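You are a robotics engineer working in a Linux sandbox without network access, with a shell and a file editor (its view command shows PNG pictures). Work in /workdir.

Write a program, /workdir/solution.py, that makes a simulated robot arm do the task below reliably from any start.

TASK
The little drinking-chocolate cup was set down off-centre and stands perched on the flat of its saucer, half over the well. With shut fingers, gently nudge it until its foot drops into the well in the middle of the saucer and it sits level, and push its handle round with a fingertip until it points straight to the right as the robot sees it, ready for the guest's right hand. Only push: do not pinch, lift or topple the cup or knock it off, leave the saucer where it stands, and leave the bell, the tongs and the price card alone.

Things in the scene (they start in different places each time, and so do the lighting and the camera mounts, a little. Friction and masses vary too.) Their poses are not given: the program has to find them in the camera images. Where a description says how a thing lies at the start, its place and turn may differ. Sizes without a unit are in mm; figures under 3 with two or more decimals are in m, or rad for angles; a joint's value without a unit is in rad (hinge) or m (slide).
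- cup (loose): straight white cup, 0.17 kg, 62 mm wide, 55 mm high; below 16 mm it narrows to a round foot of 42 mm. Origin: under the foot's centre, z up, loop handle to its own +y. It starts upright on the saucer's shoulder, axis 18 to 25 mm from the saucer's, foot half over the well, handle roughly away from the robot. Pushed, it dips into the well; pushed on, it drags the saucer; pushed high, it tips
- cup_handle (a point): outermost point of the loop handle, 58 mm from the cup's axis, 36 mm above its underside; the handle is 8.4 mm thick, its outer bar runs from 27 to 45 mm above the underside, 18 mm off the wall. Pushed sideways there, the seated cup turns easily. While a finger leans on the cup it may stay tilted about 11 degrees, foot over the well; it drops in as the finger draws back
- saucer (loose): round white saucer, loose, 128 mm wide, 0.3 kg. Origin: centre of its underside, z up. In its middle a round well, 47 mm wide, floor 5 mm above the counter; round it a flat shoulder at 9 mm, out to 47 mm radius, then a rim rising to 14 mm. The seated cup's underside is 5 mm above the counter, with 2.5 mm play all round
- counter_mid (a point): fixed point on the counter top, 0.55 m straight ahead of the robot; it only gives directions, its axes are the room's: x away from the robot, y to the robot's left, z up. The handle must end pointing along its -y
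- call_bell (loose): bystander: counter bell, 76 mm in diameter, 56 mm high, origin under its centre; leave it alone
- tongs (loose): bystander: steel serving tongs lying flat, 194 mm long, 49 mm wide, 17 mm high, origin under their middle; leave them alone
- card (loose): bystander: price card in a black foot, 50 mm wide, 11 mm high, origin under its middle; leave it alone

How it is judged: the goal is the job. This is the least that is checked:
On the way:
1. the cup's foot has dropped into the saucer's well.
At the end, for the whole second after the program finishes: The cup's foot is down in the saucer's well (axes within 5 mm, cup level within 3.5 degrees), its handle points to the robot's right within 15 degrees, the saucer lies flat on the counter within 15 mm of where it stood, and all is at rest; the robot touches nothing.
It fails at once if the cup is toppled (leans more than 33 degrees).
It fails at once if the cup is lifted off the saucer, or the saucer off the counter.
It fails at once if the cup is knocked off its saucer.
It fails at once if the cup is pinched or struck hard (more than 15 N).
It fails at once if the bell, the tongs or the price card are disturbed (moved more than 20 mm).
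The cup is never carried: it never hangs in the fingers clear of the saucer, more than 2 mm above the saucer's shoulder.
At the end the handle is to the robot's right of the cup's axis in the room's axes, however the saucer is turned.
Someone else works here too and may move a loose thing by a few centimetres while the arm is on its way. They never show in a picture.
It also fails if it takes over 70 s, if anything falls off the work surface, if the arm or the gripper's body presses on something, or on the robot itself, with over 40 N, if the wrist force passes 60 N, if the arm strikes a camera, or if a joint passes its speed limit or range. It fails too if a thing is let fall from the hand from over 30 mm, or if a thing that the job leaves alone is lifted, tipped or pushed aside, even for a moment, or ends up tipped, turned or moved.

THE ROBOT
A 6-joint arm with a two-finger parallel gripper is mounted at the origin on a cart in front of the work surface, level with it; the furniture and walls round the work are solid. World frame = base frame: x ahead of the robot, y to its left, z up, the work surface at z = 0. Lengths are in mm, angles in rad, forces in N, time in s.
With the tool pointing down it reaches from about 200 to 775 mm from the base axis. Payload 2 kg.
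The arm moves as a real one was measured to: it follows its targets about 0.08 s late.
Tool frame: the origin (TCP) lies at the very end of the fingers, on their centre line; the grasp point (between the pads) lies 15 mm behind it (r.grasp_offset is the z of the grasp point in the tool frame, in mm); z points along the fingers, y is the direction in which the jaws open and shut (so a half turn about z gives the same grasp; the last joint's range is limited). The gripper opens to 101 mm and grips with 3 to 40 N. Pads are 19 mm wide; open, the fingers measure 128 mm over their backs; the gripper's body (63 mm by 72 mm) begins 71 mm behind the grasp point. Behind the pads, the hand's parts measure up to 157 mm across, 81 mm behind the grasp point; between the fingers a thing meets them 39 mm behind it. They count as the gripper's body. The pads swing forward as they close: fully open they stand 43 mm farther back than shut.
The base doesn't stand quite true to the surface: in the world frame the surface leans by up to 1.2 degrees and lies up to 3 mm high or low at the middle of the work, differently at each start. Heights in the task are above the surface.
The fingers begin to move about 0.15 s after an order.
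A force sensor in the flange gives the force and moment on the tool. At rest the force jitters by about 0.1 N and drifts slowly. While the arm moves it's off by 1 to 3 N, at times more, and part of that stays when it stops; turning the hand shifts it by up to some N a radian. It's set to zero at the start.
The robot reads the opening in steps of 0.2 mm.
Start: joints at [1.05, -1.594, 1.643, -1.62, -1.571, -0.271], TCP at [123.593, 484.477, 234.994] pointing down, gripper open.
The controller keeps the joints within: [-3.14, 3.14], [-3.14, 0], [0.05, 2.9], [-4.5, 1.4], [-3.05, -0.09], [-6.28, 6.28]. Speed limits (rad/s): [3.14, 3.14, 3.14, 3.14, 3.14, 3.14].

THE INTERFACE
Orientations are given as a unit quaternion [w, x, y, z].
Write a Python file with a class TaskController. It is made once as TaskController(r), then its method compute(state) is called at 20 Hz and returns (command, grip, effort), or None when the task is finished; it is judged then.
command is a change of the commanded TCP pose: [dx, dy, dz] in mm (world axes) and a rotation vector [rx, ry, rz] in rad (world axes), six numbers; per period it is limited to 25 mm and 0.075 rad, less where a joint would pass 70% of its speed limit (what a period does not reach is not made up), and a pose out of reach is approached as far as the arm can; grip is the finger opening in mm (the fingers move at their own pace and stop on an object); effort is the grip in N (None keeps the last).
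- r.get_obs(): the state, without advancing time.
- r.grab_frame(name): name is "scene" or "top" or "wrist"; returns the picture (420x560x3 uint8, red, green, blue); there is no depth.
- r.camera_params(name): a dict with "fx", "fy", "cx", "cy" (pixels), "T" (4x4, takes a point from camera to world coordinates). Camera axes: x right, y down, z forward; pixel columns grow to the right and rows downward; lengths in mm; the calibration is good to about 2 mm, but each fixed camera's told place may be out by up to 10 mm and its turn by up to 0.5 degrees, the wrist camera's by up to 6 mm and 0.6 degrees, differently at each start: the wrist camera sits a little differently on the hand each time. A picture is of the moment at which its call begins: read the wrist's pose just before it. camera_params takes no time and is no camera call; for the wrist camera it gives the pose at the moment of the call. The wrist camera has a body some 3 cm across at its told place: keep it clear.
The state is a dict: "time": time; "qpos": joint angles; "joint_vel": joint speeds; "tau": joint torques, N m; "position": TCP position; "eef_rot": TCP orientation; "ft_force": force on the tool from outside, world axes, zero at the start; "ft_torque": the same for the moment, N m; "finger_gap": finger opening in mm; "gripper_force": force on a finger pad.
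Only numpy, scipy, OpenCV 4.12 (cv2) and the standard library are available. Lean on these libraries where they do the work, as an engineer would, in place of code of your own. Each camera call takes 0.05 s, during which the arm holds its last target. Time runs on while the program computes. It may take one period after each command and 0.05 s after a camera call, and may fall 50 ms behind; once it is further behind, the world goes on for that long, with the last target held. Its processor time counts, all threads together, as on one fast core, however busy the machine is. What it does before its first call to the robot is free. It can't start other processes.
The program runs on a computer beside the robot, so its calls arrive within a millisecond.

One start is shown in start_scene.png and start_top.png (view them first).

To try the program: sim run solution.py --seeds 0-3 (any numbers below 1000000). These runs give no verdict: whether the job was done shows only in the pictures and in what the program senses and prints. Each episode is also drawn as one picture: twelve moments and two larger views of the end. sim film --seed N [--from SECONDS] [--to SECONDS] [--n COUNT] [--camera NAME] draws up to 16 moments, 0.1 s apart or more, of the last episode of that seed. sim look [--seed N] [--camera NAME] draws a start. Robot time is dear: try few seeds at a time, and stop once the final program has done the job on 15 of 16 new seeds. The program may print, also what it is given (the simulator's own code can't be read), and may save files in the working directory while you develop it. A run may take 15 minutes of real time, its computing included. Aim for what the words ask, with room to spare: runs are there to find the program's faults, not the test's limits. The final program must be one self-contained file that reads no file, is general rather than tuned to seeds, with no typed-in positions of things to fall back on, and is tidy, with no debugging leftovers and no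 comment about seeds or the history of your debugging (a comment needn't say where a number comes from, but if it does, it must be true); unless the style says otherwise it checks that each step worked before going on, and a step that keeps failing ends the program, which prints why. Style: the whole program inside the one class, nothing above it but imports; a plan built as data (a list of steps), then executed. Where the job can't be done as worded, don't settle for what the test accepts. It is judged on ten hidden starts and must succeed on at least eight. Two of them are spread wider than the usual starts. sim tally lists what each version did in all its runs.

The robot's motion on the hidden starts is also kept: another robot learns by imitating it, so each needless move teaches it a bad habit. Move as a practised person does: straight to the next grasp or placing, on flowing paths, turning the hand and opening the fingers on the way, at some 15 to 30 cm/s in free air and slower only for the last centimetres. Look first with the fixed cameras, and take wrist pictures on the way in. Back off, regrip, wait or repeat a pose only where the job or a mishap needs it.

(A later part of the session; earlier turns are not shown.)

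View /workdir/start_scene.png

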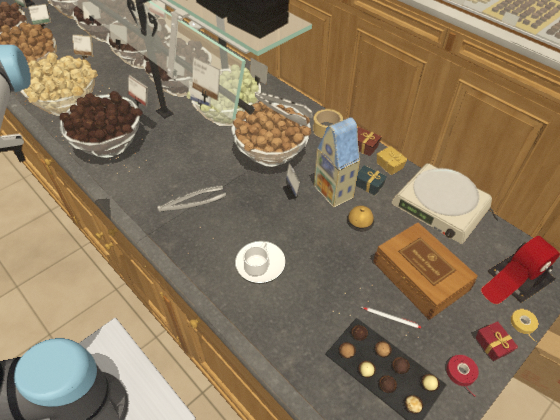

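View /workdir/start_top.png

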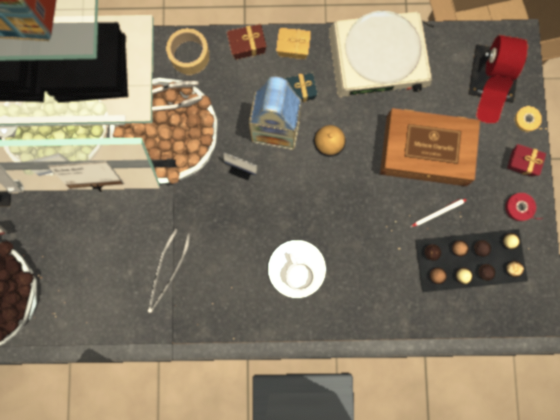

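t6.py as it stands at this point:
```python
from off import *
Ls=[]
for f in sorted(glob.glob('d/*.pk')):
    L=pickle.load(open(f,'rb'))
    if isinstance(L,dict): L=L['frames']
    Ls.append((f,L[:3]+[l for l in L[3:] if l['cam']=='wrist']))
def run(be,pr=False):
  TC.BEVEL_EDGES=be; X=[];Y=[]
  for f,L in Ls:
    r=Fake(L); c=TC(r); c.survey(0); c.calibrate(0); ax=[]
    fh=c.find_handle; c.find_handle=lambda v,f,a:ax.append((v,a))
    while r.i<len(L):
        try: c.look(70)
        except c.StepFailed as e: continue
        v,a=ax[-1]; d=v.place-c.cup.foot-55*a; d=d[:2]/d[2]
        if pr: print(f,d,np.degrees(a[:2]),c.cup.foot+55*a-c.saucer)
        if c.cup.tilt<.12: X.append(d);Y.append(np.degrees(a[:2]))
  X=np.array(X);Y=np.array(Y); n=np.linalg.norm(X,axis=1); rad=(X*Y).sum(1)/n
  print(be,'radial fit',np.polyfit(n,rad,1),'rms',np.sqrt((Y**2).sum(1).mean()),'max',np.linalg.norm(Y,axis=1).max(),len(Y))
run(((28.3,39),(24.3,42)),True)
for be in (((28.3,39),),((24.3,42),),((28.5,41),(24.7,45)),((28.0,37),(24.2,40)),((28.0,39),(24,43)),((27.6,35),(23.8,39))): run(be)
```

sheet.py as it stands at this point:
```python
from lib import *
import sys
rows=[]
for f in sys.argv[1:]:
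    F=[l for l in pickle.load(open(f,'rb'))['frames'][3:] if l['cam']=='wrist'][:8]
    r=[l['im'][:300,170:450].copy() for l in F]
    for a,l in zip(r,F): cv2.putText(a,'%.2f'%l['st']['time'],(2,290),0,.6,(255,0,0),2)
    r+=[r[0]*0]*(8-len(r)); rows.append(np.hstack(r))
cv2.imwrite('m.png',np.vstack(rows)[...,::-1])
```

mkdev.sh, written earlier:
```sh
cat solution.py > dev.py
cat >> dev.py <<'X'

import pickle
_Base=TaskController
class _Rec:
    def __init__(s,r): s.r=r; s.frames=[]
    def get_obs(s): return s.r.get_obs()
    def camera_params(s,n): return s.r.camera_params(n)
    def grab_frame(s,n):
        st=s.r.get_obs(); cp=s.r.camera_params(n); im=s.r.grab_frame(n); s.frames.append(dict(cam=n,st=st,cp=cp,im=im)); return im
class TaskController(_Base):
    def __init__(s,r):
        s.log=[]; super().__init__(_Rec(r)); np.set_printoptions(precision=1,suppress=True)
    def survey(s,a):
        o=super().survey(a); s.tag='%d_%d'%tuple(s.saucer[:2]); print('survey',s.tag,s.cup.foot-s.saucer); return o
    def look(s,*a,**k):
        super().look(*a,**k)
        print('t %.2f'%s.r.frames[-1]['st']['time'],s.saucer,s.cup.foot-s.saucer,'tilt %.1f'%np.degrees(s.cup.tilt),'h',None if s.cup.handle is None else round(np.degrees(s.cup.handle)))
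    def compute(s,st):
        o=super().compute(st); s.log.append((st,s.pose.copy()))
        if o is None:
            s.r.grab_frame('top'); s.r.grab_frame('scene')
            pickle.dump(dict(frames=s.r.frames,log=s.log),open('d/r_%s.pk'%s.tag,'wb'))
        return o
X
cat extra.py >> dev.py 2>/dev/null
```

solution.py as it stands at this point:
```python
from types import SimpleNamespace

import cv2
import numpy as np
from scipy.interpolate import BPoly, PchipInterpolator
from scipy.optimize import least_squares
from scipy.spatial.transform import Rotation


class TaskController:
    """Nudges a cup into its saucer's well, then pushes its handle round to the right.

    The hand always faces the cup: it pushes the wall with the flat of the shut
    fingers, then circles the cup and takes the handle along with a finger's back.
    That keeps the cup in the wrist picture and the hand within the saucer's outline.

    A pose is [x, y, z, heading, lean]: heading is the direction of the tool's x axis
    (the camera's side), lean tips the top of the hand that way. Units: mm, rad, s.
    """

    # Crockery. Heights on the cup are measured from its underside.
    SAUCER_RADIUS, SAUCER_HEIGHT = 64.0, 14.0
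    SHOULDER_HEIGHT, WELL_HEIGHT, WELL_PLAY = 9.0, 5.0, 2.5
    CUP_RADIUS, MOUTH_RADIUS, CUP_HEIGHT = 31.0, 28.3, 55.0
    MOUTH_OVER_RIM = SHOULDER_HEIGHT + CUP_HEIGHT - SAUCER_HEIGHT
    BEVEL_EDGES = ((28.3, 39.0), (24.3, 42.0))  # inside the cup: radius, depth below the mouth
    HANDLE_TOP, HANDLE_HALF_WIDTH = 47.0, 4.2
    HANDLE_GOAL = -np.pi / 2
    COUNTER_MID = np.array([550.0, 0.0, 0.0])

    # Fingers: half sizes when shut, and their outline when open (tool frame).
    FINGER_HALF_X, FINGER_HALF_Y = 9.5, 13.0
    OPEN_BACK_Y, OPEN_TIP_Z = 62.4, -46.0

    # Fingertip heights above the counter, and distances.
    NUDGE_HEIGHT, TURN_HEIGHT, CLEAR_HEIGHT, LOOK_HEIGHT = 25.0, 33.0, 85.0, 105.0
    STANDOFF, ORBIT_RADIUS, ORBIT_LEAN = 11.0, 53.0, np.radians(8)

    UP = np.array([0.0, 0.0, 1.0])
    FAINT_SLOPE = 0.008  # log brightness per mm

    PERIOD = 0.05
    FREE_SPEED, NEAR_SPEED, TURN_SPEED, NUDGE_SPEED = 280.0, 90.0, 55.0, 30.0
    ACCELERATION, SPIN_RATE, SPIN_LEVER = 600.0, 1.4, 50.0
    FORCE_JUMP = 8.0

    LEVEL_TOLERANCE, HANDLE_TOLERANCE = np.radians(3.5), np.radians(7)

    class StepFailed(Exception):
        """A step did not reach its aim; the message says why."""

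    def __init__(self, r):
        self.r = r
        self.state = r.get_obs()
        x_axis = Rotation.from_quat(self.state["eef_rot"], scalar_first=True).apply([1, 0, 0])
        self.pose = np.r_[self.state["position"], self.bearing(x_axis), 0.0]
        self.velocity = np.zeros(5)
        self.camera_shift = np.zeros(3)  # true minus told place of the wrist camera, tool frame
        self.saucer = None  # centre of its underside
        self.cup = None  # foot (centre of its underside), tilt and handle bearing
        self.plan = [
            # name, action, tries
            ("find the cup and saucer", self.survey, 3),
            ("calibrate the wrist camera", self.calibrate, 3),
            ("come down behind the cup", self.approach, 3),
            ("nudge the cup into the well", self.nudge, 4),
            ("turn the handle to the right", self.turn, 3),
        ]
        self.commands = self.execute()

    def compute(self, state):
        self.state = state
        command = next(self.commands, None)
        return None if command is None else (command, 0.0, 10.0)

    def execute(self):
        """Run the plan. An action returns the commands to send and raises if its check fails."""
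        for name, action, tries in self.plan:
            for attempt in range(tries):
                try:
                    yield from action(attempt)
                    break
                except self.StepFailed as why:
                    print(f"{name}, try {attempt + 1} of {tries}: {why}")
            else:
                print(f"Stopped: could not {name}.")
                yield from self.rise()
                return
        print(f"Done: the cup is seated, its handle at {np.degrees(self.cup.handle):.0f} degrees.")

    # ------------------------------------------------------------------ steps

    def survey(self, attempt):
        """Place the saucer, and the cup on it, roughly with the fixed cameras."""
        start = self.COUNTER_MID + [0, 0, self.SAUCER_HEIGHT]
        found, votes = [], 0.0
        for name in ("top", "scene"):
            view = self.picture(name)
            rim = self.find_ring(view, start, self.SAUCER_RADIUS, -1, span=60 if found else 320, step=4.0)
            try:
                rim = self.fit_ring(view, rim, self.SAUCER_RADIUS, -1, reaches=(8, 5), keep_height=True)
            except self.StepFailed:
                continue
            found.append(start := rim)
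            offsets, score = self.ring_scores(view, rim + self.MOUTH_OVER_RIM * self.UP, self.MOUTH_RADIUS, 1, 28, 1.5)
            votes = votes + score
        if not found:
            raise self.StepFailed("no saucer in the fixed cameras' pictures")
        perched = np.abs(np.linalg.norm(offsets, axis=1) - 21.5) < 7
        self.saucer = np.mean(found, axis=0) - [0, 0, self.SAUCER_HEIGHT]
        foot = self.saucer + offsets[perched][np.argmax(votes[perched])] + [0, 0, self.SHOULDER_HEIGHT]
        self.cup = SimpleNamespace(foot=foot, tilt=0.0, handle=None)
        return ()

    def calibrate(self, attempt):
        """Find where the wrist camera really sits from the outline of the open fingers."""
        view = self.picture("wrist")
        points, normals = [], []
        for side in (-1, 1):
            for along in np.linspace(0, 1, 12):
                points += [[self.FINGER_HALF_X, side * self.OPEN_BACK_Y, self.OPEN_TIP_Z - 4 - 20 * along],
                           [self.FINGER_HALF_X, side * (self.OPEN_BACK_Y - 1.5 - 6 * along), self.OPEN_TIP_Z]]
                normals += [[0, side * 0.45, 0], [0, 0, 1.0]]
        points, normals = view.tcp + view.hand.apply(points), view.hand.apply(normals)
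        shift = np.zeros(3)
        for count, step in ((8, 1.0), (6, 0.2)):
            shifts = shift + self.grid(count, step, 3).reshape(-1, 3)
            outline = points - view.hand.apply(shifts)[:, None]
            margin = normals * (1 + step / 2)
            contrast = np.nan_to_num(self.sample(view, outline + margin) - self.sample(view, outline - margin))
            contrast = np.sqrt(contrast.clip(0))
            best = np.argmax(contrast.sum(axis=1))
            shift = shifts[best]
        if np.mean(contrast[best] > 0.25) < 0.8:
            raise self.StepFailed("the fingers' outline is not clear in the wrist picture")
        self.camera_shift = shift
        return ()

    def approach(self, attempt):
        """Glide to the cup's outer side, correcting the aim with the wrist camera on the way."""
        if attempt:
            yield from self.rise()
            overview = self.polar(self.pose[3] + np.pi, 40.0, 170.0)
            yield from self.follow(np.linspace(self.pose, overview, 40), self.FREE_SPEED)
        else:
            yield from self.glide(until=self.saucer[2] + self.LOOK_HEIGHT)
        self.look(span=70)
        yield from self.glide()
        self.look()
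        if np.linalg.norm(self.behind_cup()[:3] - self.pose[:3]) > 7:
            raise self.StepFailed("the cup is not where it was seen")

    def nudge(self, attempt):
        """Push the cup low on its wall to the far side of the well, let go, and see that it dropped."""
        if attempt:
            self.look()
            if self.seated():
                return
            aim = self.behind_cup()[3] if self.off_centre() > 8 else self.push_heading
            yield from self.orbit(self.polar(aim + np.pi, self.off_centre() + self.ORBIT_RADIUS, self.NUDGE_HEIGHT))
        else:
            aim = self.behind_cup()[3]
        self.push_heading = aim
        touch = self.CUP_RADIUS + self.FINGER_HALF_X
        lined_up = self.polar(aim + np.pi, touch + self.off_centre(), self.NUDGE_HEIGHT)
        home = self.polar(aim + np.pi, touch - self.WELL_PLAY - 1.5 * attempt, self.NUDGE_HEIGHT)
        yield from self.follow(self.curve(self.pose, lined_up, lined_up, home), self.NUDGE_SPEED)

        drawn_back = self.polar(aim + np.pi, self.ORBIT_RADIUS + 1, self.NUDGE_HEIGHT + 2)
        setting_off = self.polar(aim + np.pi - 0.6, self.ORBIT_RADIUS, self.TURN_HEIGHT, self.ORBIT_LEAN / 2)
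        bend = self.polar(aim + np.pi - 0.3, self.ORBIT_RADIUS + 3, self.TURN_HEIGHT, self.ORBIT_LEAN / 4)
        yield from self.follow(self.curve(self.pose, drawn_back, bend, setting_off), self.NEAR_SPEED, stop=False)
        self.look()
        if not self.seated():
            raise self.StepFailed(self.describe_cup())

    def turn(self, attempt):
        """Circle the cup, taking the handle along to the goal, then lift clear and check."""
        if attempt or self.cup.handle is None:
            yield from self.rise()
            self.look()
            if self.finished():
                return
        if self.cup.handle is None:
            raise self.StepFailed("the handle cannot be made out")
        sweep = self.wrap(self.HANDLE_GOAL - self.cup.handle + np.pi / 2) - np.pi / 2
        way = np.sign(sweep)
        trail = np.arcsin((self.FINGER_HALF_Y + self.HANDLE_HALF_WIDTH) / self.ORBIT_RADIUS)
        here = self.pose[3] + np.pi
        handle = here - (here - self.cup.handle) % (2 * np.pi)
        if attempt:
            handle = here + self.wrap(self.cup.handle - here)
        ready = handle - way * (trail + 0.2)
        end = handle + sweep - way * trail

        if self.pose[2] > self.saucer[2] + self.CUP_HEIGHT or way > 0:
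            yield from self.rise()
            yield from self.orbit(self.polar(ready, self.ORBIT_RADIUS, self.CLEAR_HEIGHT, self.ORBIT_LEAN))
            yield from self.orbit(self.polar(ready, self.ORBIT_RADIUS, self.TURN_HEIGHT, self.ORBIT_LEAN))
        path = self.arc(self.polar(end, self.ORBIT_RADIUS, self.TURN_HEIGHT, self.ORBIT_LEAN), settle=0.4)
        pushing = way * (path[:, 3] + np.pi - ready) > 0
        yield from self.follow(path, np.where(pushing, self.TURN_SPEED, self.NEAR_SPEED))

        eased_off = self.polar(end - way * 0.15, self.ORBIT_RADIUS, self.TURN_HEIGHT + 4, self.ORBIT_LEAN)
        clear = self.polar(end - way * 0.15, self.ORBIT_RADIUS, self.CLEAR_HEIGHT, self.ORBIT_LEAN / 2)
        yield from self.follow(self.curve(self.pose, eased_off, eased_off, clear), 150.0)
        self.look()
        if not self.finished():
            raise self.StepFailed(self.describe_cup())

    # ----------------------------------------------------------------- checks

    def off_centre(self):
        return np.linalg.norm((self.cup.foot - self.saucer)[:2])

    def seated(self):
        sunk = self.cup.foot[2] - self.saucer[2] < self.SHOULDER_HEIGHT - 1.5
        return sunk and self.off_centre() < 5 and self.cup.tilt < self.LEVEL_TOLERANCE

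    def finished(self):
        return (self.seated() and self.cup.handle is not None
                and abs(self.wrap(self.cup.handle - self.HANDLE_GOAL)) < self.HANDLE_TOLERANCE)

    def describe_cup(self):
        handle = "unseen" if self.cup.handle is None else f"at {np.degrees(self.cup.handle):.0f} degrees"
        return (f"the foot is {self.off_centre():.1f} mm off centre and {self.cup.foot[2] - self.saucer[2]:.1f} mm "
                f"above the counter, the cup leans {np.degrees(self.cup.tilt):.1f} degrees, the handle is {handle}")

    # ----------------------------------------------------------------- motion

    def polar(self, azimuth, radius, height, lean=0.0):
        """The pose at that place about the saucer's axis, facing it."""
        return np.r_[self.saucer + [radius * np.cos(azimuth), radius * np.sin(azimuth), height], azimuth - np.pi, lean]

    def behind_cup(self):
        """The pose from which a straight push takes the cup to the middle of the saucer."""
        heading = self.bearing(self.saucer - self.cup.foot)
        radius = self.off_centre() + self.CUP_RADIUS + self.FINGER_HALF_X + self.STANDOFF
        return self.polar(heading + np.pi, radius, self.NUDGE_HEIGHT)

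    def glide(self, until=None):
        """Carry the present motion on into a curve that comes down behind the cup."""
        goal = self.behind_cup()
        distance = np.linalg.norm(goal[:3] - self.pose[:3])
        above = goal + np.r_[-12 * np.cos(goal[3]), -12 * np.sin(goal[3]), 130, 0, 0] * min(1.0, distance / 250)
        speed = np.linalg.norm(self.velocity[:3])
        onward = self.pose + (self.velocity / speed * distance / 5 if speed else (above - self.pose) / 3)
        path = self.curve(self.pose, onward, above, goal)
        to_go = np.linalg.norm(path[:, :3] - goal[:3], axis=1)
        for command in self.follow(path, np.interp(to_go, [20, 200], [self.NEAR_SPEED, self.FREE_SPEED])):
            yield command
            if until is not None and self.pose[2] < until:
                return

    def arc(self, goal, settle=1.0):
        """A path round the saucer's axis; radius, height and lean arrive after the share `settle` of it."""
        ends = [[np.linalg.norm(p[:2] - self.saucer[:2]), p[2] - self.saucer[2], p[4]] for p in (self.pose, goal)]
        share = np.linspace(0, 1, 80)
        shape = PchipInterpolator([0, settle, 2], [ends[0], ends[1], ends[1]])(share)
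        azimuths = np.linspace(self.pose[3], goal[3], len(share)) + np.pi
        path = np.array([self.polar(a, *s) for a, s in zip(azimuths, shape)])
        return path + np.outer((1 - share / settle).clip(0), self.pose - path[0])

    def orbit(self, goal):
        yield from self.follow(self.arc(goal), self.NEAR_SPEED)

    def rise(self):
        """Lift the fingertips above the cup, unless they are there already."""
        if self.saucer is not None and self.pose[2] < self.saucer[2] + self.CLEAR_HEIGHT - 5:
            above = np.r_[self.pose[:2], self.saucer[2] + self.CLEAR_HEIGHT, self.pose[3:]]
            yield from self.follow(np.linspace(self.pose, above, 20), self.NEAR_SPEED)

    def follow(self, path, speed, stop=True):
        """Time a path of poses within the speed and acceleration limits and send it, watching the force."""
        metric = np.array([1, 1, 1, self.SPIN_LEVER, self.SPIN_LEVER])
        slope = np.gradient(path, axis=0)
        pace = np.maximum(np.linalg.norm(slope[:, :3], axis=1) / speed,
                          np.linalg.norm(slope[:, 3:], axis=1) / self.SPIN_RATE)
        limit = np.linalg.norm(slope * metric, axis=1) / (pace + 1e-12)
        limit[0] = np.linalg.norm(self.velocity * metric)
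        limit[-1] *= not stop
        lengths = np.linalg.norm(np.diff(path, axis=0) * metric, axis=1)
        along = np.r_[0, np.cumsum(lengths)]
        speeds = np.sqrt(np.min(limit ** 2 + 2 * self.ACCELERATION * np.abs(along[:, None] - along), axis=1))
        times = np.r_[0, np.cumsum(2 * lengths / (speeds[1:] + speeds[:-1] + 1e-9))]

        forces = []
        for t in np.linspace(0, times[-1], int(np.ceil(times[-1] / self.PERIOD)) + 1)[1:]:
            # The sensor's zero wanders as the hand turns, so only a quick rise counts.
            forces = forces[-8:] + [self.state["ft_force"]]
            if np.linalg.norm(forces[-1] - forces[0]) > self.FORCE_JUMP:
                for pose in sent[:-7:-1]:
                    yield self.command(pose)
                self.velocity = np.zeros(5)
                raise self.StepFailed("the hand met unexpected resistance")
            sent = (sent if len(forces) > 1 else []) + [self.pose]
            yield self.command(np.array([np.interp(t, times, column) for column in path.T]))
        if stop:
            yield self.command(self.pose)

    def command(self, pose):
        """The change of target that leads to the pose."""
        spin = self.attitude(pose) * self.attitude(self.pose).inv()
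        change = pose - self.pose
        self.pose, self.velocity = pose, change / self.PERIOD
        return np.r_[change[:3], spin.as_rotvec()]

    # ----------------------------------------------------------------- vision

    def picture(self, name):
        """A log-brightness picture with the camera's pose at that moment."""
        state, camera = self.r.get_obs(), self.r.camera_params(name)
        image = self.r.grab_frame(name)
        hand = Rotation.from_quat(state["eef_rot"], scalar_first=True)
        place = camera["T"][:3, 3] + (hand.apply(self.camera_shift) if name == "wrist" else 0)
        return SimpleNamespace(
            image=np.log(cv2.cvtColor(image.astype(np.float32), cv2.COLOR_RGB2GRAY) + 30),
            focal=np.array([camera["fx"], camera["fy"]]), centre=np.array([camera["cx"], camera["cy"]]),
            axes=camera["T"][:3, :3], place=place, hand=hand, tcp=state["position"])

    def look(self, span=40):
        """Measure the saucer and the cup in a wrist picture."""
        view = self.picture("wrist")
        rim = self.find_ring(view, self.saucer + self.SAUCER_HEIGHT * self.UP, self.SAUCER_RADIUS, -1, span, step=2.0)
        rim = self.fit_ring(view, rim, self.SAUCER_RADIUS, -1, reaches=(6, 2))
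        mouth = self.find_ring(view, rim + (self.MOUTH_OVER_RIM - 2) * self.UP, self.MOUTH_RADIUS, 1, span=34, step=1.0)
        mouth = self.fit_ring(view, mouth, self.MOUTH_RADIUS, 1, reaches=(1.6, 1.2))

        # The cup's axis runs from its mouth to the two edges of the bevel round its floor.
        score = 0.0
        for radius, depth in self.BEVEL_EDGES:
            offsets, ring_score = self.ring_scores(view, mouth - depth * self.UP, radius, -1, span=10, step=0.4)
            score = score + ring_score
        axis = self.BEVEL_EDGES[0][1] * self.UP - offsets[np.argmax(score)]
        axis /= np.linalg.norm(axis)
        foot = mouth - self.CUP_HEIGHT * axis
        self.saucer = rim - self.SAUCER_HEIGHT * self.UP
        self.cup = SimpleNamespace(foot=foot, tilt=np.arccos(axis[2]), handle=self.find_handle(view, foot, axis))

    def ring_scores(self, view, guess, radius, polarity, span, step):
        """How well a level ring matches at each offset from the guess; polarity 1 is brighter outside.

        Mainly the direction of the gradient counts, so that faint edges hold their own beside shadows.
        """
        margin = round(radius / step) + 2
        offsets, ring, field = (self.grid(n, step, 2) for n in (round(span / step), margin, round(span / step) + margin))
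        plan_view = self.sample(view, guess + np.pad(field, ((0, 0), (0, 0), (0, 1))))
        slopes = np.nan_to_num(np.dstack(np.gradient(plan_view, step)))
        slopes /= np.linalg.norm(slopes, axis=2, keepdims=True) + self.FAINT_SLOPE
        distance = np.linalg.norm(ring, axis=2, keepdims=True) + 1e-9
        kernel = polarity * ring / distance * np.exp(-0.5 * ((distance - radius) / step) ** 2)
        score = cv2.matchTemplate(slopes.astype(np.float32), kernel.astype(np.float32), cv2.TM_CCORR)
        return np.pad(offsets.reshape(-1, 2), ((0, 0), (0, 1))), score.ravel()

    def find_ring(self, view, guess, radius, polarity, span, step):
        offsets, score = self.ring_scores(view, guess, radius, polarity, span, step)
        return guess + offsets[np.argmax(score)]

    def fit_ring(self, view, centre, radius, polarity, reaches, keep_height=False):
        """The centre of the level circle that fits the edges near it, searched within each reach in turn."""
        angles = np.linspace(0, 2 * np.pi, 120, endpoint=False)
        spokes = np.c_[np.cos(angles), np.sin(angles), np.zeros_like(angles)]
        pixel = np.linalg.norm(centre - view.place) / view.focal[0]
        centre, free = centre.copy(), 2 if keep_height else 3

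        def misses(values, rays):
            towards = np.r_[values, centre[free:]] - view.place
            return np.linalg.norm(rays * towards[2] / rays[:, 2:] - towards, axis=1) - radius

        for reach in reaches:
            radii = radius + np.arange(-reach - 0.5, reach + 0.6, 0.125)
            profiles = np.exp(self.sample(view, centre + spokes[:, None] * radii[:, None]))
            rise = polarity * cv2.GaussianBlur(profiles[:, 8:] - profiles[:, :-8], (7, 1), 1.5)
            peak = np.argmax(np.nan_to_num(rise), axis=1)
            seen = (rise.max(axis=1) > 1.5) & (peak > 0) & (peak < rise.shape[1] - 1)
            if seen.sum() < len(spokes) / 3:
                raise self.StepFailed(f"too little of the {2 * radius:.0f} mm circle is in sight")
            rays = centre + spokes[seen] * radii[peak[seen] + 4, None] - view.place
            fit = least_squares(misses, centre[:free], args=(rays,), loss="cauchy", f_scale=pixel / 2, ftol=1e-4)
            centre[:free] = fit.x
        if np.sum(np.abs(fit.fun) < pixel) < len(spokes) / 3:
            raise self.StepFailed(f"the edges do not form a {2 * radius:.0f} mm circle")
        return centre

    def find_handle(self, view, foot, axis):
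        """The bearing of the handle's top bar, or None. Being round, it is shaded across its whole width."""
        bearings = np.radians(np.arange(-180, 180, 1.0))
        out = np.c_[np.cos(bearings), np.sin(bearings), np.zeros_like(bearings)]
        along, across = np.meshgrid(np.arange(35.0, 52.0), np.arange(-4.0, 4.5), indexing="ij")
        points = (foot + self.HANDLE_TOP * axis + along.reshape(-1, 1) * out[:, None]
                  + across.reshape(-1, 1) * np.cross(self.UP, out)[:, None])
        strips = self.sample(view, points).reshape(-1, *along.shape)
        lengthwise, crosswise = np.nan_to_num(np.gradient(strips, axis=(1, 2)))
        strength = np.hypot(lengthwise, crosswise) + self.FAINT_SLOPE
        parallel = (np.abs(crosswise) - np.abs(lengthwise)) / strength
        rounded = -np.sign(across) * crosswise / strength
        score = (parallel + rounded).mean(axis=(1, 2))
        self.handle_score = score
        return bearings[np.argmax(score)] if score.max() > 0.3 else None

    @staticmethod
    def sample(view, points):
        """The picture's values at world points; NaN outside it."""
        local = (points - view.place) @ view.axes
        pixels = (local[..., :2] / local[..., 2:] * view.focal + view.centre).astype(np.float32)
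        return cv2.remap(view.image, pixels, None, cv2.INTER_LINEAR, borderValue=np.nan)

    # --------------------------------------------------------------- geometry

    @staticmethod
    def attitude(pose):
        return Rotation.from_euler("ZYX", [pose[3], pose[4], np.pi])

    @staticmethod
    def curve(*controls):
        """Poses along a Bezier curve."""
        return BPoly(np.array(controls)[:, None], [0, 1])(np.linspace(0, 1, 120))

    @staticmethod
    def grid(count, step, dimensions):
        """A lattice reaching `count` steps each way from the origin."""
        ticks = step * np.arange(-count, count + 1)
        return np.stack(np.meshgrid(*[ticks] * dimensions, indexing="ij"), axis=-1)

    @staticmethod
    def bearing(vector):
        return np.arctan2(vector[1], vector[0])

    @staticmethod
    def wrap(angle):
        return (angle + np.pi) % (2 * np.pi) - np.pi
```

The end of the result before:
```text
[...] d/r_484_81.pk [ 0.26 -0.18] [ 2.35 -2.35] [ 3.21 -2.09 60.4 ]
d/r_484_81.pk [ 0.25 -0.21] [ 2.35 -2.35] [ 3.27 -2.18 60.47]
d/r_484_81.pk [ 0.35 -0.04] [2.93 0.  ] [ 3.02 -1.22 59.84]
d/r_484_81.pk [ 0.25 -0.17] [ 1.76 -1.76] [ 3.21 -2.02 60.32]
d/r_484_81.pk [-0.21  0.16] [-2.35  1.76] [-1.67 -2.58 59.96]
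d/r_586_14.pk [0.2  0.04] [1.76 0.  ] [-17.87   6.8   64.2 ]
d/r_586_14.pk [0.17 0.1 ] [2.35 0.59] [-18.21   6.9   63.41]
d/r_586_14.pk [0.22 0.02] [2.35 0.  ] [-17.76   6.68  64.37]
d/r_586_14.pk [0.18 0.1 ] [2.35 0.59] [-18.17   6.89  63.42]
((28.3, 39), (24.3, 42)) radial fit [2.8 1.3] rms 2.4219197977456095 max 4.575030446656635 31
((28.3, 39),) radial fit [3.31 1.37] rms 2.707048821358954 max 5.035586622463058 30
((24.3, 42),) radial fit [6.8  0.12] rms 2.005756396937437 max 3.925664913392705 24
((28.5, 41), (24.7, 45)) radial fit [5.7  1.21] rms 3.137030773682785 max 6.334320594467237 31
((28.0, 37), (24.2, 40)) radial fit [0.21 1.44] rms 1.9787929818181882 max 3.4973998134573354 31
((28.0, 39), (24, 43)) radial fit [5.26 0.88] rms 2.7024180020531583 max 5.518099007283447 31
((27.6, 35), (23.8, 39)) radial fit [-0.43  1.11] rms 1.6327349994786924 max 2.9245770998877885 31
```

```bash
cd /workdir; sed -i '/^run(/,$d' t6.py; cat >> t6.py <<'E'
for d in (36,39):
  for r in (28.3,28.7,29.1): run(((r,d),(r-4,d+3)))
for d in (36,39):
  for r in (28.3,28.7,29.1): run(((r,d),))
for d in (39,42):
  for r in (24.3,24.7,25.1): run(((r,d),))
E
python3 t6.py
```

```text
((28.3, 36), (24.3, 39)) radial fit [-2.08  1.58] rms 1.8240978893609954 max 3.594172662441824 31
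((28.7, 36), (24.7, 39)) radial fit [-2.56  1.63] rms 2.206573464937932 max 6.006229687172653 29
((29.1, 36), (25.1, 39)) radial fit [-5.18  2.97] rms 3.1920234638714224 max 6.5119312785463634 27
((28.3, 39), (24.3, 42)) radial fit [2.8 1.3] rms 2.4219197977456095 max 4.575030446656635 31
((28.7, 39), (24.7, 42)) radial fit [1.39 1.54] rms 2.38467763422574 max 4.144421167663001 31
((29.1, 39), (25.1, 42)) radial fit [0.9  1.65] rms 2.680353095697807 max 6.100361774970901 30
((28.3, 36),) radial fit [-1.84  1.97] rms 2.3507846812270947 max 5.838788626665486 30
((28.7, 36),) radial fit [-2.47  1.91] rms 2.1580621916156835 max 4.95354212950791 28
((29.1, 36),) radial fit [-3.41  2.48] rms 2.672582498534153 max 6.720644801438279 22
((28.3, 39),) radial fit [3.31 1.37] rms 2.707048821358954 max 5.035586622463058 30
((28.7, 39),) radial fit [0.82 2.35] rms 3.080382565259422 max 6.5273411393366265 30
((29.1, 39),) radial fit [0.72 2.16] rms 2.967879423919148 max 6.654880773647031 29
((24.3, 39),) radial fit [-3.33  1.71] rms 2.305005278713405 max 5.266451823460419 26
((24.7, 39),) radial fit [-5.79  2.61] rms 2.9213404163567334 max 6.449541900829199 26
((25.1, 39),) radial fit [-9.42  4.56] rms 4.58723618210972 max 6.449541900829199 25
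((24.3, 42),) radial fit [6.8  0.12] rms 2.005756396937437 max 3.925664913392705 24
((24.7, 42),) radial fit [-3.63  2.67] rms 2.8686577209353223 max 5.994093970581624 26
((25.1, 42),) radial fit [-2.89  2.72] rms 3.435426203859175 max 5.994093970581624 26
```

```bash
cd /workdir; python3 - <<'E'
s=open('solution.py').read()
def rep(a,b):
    global s
    assert s.count(a)==1,a
    s=s.replace(a,b)
def between(a,b,new):
    global s
    i=s.index(a); j=s.index(b,i); s=s[:i]+new+s[j:]
rep("((28.3, 39.0), (24.3, 42.0))","((27.8, 36.0), (23.9, 39.5))")
rep("85.0, 105.0","85.0, 92.0")
rep("LEVEL_TOLERANCE, HANDLE_TOLERANCE = np.radians(3.5), np.radians(7)","# A cup with one side of its foot still on the shoulder leans 5.5 degrees or more.\n    LEVEL_TOLERANCE, HANDLE_TOLERANCE = np.radians(4.2), np.radians(9)")
between("    def approach(","    # ----------------------------------------------------------------- checks",'''    def approach(self, attempt):
        """Glide to the cup's outer side, correcting the aim with the wrist camera on the way."""
        if attempt:
            yield from self.rise()
            overview = self.polar(self.pose[3] + np.pi, 40.0, 170.0)
            yield from self.follow(np.linspace(self.pose, overview, 40), self.FREE_SPEED)
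            self.look(span=90)
        else:
            yield from self.glide(until=self.saucer[2] + self.LOOK_HEIGHT)
            self.find_saucer(self.picture("wrist"), span=70)
        yield from self.glide()
        self.look()
        if np.linalg.norm(self.behind_cup()[:3] - self.pose[:3]) > self.STANDOFF + 4 or self.gap_to_cup() < 2:
            raise self.StepFailed("the cup is not where it was seen")

    def nudge(self, attempt):
        """Push the cup low on its wall to the far side of the well, let go, and see that it dropped."""
        if attempt:
            self.look()
            if self.seated():
                return
        if not attempt or self.off_centre() > 6:
            self.push_side = self.behind_cup()[3] + np.pi
        side, touch = self.push_side, self.CUP_RADIUS + self.FINGER_HALF_X
        if attempt:
            yield from self.orbit(self.polar(side, touch + self.off_centre() + self.STANDOFF, self.NUDGE_HEIGHT))
        lined_up = self.polar(side, touch + self.off_centre() + 2, self.NUDGE_HEIGHT)
        home = self.polar(side, touch - self.PUSH_PAST_CENTRE - 1.5 * attempt, self.NUDGE_HEIGHT)
        yield from self.follow(self.curve(self.pose, lined_up, lined_up, lined_up, home), self.NUDGE_SPEED)

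        drawn_back = self.polar(side, self.ORBIT_RADIUS + 1, self.NUDGE_HEIGHT + 2)
        bend = self.polar(side - 0.3, self.ORBIT_RADIUS + 3, self.TURN_HEIGHT, self.ORBIT_LEAN / 4)
        setting_off = self.polar(side - 0.6, self.ORBIT_RADIUS, self.TURN_HEIGHT, self.ORBIT_LEAN / 2)
        yield from self.follow(self.curve(self.pose, drawn_back, bend, setting_off), self.NEAR_SPEED, stop=False)
        self.look()
        if not self.seated():
            raise self.StepFailed(self.describe_cup())

    def turn(self, attempt):
        """Circle the cup, taking the handle along to the goal, then lift clear and check."""
        if attempt or self.cup.handle is None:
            yield from self.rise()
            self.look()
            if self.finished():
                return
            if self.cup.handle is None or not self.seated():
                raise self.StepFailed(self.describe_cup())
        here = self.pose[3] + np.pi
        behind = self.wrap(here - self.cup.handle) if attempt else (here - self.cup.handle) % (2 * np.pi)
        sweep = self.wrap(self.HANDLE_GOAL - self.cup.handle + np.pi / 2) - np.pi / 2  # clockwise by preference
        way = np.sign(sweep)
        ready = here - behind - way * (self.HANDLE_TRAIL + 0.2)
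        end = here - behind + sweep - way * self.HANDLE_TRAIL

        if self.pose[2] > self.saucer[2] + self.CUP_HEIGHT or way > 0:
            yield from self.rise()
            yield from self.orbit(self.polar(ready, self.ORBIT_RADIUS, self.CLEAR_HEIGHT, self.ORBIT_LEAN))
            yield from self.orbit(self.polar(ready, self.ORBIT_RADIUS, self.TURN_HEIGHT, self.ORBIT_LEAN))
        path = self.arc(self.polar(end, self.ORBIT_RADIUS, self.TURN_HEIGHT, self.ORBIT_LEAN), settle=0.4)
        pushing = way * (path[:, 3] + np.pi - ready) > 0
        yield from self.follow(path, np.where(pushing, self.TURN_SPEED, self.NEAR_SPEED))

        eased_off = self.polar(end - way * 0.15, self.ORBIT_RADIUS, self.TURN_HEIGHT + 4, self.ORBIT_LEAN)
        clear = self.polar(end - way * 0.15, self.ORBIT_RADIUS, self.CLEAR_HEIGHT, self.ORBIT_LEAN / 2)
        yield from self.follow(self.curve(self.pose, eased_off, eased_off, clear), self.LIFT_SPEED)
        self.look()
        if not self.finished():
            raise self.StepFailed(self.describe_cup())

''')
rep('''    def seated(self):
        sunk = self.cup.foot[2] - self.saucer[2] < self.SHOULDER_HEIGHT - 1.5
        return sunk and self.off_centre() < 5 and''','''    def gap_to_cup(self):
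        return np.linalg.norm(self.cup.foot[:2] - self.pose[:2]) - self.CUP_RADIUS - self.FINGER_HALF_X

    def seated(self):
        """So near the middle, the cup can only stand level on the floor of the well."""
        return self.off_centre() < 5 and''')
between('''        return (f"the foot is''',"\n\n    # -----",'''        return (f"the foot is {self.off_centre():.1f} mm off centre, "
                f"the cup leans {np.degrees(self.cup.tilt):.1f} degrees, the handle is {handle}")''')
rep("heading = self.bearing(self.saucer - self.cup.foot)","heading = self.pose[3] + self.wrap(self.bearing(self.saucer - self.cup.foot) - self.pose[3])")
between("        distance = np.linalg.norm(goal[:3] - self.pose[:3])","        to_go =",'''        sideways, drop = np.linalg.norm(goal[:2] - self.pose[:2]), self.pose[2] - goal[2]
        # The farther there is to go sideways, the longer the fingers stay above the cup.
        above = goal + [0, 0, min(100.0, drop * min(1.0, 0.3 + sideways / 50)), 0, 0]
        moving = np.any(self.velocity)
        onward = self.pose + (0.1 * self.velocity if moving else (above - self.pose) / 3)
        path = self.curve(self.pose, onward, above, above, goal)
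''')
between("        forces = []","        if stop:",'''        recent = deque(maxlen=8)
        for t in np.linspace(0, times[-1], int(np.ceil(times[-1] / self.PERIOD)) + 1)[1:]:
            # The sensor's zero wanders as the hand turns, so only a quick rise counts.
            recent.append((self.pose, self.state["ft_force"]))
            if np.linalg.norm(recent[-1][1] - recent[0][1]) > self.FORCE_JUMP:
                for pose, _ in reversed(recent):
                    yield self.command(pose)
                yield self.command(self.pose)
                raise self.StepFailed("the hand met unexpected resistance")
            yield self.command(np.array([np.interp(t, times, column) for column in path.T]))
''')
rep("from types","from collections import deque\nfrom types")
between("    def look(self","        mouth = self.find_ring",'''    def find_saucer(self, view, span):
        """Measure the saucer in a wrist picture; the cup is taken to have moved with it."""
        rim = self.find_ring(view, self.saucer + self.SAUCER_HEIGHT * self.UP, self.SAUCER_RADIUS, -1, span, step=2.0)
        rim = self.fit_ring(view, rim, self.SAUCER_RADIUS, -1, reaches=(6, 2))
        moved = rim - self.SAUCER_HEIGHT * self.UP - self.saucer
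        self.saucer, self.cup.foot = self.saucer + moved, self.cup.foot + moved
        return rim

    def look(self, span=40):
        """Measure the saucer and the cup in a wrist picture."""
        view = self.picture("wrist")
        rim = self.find_saucer(view, span)
''')
between("        foot = mouth - self.CUP_HEIGHT * axis","\n    def ring_scores",'''        tilt = np.arccos(axis[2])
        if tilt < self.LEVEL_TOLERANCE:
            axis = self.UP
        foot = mouth - self.CUP_HEIGHT * axis
        self.cup = SimpleNamespace(foot=foot, tilt=tilt, handle=self.find_handle(view, foot, axis))
''')
rep("    SHOULDER_HEIGHT, WELL_HEIGHT, WELL_PLAY = 9.0, 5.0, 2.5\n","")
rep("SAUCER_RADIUS, SAUCER_HEIGHT = 64.0, 14.0","SAUCER_RADIUS, SAUCER_HEIGHT, SHOULDER_HEIGHT = 64.0, 14.0, 9.0")
rep("HANDLE_TOP, HANDLE_HALF_WIDTH = 47.0, 4.2\n    HANDLE_GOAL = -np.pi / 2","HANDLE_TOP, HANDLE_GOAL = 47.0, -np.pi / 2")
rep("FINGER_HALF_X, FINGER_HALF_Y = 9.5, 13.0\n    OPEN_BACK_Y, OPEN_TIP_Z = 62.4, -46.0","FINGER_HALF_X, OPEN_BACK_Y, OPEN_TIP_Z = 9.5, 62.4, -46.0")
rep("# Fingers: half sizes when shut, and their outline when open (tool frame).","# Fingers in the tool frame: half their width, and their outline as the wrist camera sees them open.")
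rep("    STANDOFF, ORBIT_RADIUS, ORBIT_LEAN = 11.0, 53.0, np.radians(8)\n","    STANDOFF, PUSH_PAST_CENTRE = 11.0, 2.2\n    ORBIT_RADIUS, ORBIT_LEAN = 53.0, np.radians(8)\n    HANDLE_TRAIL = np.radians(22)  # angle round the cup by which the fingers' middle follows the handle\n")
rep("FREE_SPEED, NEAR_SPEED, TURN_SPEED, NUDGE_SPEED = 280.0, 90.0, 55.0, 30.0","FREE_SPEED, LIFT_SPEED, NEAR_SPEED, TURN_SPEED, NUDGE_SPEED = 280.0, 150.0, 90.0, 55.0, 30.0")
rep("        self.plan = [","        self.push_side = None  # bearing from the saucer's middle to the nudging fingers\n        self.plan = [")
open('solution.py','w').write(s)
E
cat > extra.py <<'E'
    def find_saucer(s,v,span):
        o=s.saucer.copy(); r=super().find_saucer(v,span)
        if span>40: print('mid t %.2f'%s.r.frames[-1]['st']['time'],'moved',s.saucer-o)
        return r
E
mkdir -p old; mv d/r_* old/; sh mkdev.sh; sim run dev.py --seeds 4-9; python3 sheet.py $(ls -tr d/r_*)
```

View /workdir/m.png

```text
seed 4: ran (10.55 s)
  peaks (forces smoothed over 0.04 s; joint_speed as a share of its limit): {'wrist_N': 1.5, 'joint_speed': 0.44}
  printed:
    survey 586_14 [-18.   6.   9.]
    mid t 2.80 moved [ 5.7 -3.8  2.7]
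    t 3.65 [592.3  10.7   2.9] [-18.1   6.9   8.6] tilt 3.2 h -35
    t 5.50 [592.6  11.2   3. ] [ 2.3 -1.1  4.6] tilt 0.6 h -34
    t 9.10 [593.4   8.8   2.7] [-1.1 -1.3  5.7] tilt 0.6 h -90
    Done: the cup is seated, its handle at -90 degrees.
seed 5: ran (10.85 s)
  peaks (forces smoothed over 0.04 s; joint_speed as a share of its limit): {'wrist_N': 1.48, 'joint_speed': 0.47}
  printed:
    survey 458_-41 [-22.5   3.    9. ]
    mid t 2.75 moved [-0.  -0.7 -4. ]
    t 3.60 [459.2 -41.4  -3.7] [-22.7   2.8   8.5] tilt 2.0 h -28
    t 5.60 [458.7 -40.8  -3.4] [ 3.  -1.6  4.4] tilt 1.4 h -30
    t 9.40 [460.8 -40.   -3.1] [-1.1 -2.9  4.5] tilt 0.6 h -92
    Done: the cup is seated, its handle at -92 degrees.
seed 6: ran (11.25 s)
  peaks (forces smoothed over 0.04 s; joint_speed as a share of its limit): {'wrist_N': 1.53, 'joint_speed': 0.45}
  printed:
    survey 617_-94 [-21.    4.5   9. ]
    mid t 3.15 moved [-6.4 -2.2  1. ]
    t 4.00 [611.7 -96.2   1.3] [-21.6   4.    8.8] tilt 3.2 h 0
    t 5.95 [611.8 -95.6   1.6] [ 2.6 -0.7  4.2] tilt 0.9 h 1
    t 9.80 [613.2 -97.6   1.3] [-1.2 -1.4  5.2] tilt 1.3 h -91
    Done: the cup is seated, its handle at -91 degrees.
seed 7: ran (10.2 s)
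  peaks (forces smoothed over 0.04 s; joint_speed as a share of its limit): {'wrist_N': 1.44, 'joint_speed': 0.43}
  printed:
    survey 553_182 [-19.5  10.5   9. ]
    mid t 2.35 moved [-0.9 -1.1  0.5]
    t 3.15 [552.9 181.7   0.9] [-19.6  10.    8.8] tilt 2.0 h -5
    t 5.10 [553.2 182.3   1.2] [ 2.3 -1.7  4.9] tilt 0.6 h -4
    t 8.75 [554.8 179.7   1.6] [-3.5 -1.2  4.9] tilt 1.4 h -88
    Done: the cup is seated, its handle at -88 degrees.
seed 8: ran (10.9 s)
  peaks (forces smoothed over 0.04 s; joint_speed as a share of its limit): {'wrist_N': 1.46, 'joint_speed': 0.46}
  printed:
    survey 512_121 [-18.  -6.   9.]
    mid t 2.50 moved [-5.9  1.4 -0.1]
    t 3.30 [506.2 123.5  -0.1] [-17.3  -6.    8.1] tilt 3.2 h 12
    t 5.15 [505.4 124.    0.2] [3.  0.5 4.5] tilt 0.6 h 12
    t 9.45 [508.3 125.3   0.3] [-1.  -2.   3.8] tilt 0.9 h -92
    Done: the cup is seated, its handle at -92 degrees.
seed 9: ran (14.85 s)
  peaks (forces smoothed over 0.04 s; joint_speed as a share of its limit): {'wrist_N': 1.48, 'joint_speed': 0.45}
  printed:
    survey 683_77 [-18.   0.   9.]
    mid t 2.95 moved [-4.3 -8.2 -0.7]
    come down behind the cup, try 1 of 3: the edges do not form a 128 mm circle
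    mid t 5.60 moved [0.1 0.4 0.4]
    t 5.60 [678.9  69.3  -0.4] [-28.9  -1.6   8.4] tilt 9.8 h 29
    t 7.10 [678.2  69.4  -0.8] [-20.    1.    8.3] tilt 2.3 h 30
    t 9.30 [677.8  69.8  -0.8] [ 3.1 -0.7  4.1] tilt 0.9 h 28
    t 13.40 [679.   70.7  -1.2] [ 0.1 -2.   5.6] tilt 0.6 h -93
    Done: the cup is seated, its handle at -93 degrees.
seed 4 drawn, picture: /workdir/pics/film_13_4.png
seed 5 drawn, picture: /workdir/pics/film_13_5.png
seed 6 drawn, picture: /workdir/pics/film_13_6.png
seed 7 drawn, picture: /workdir/pics/film_13_7.png
seed 8 drawn, picture: /workdir/pics/film_13_8.png
seed 9 drawn, picture: /workdir/pics/film_13_9.png
6 run
```

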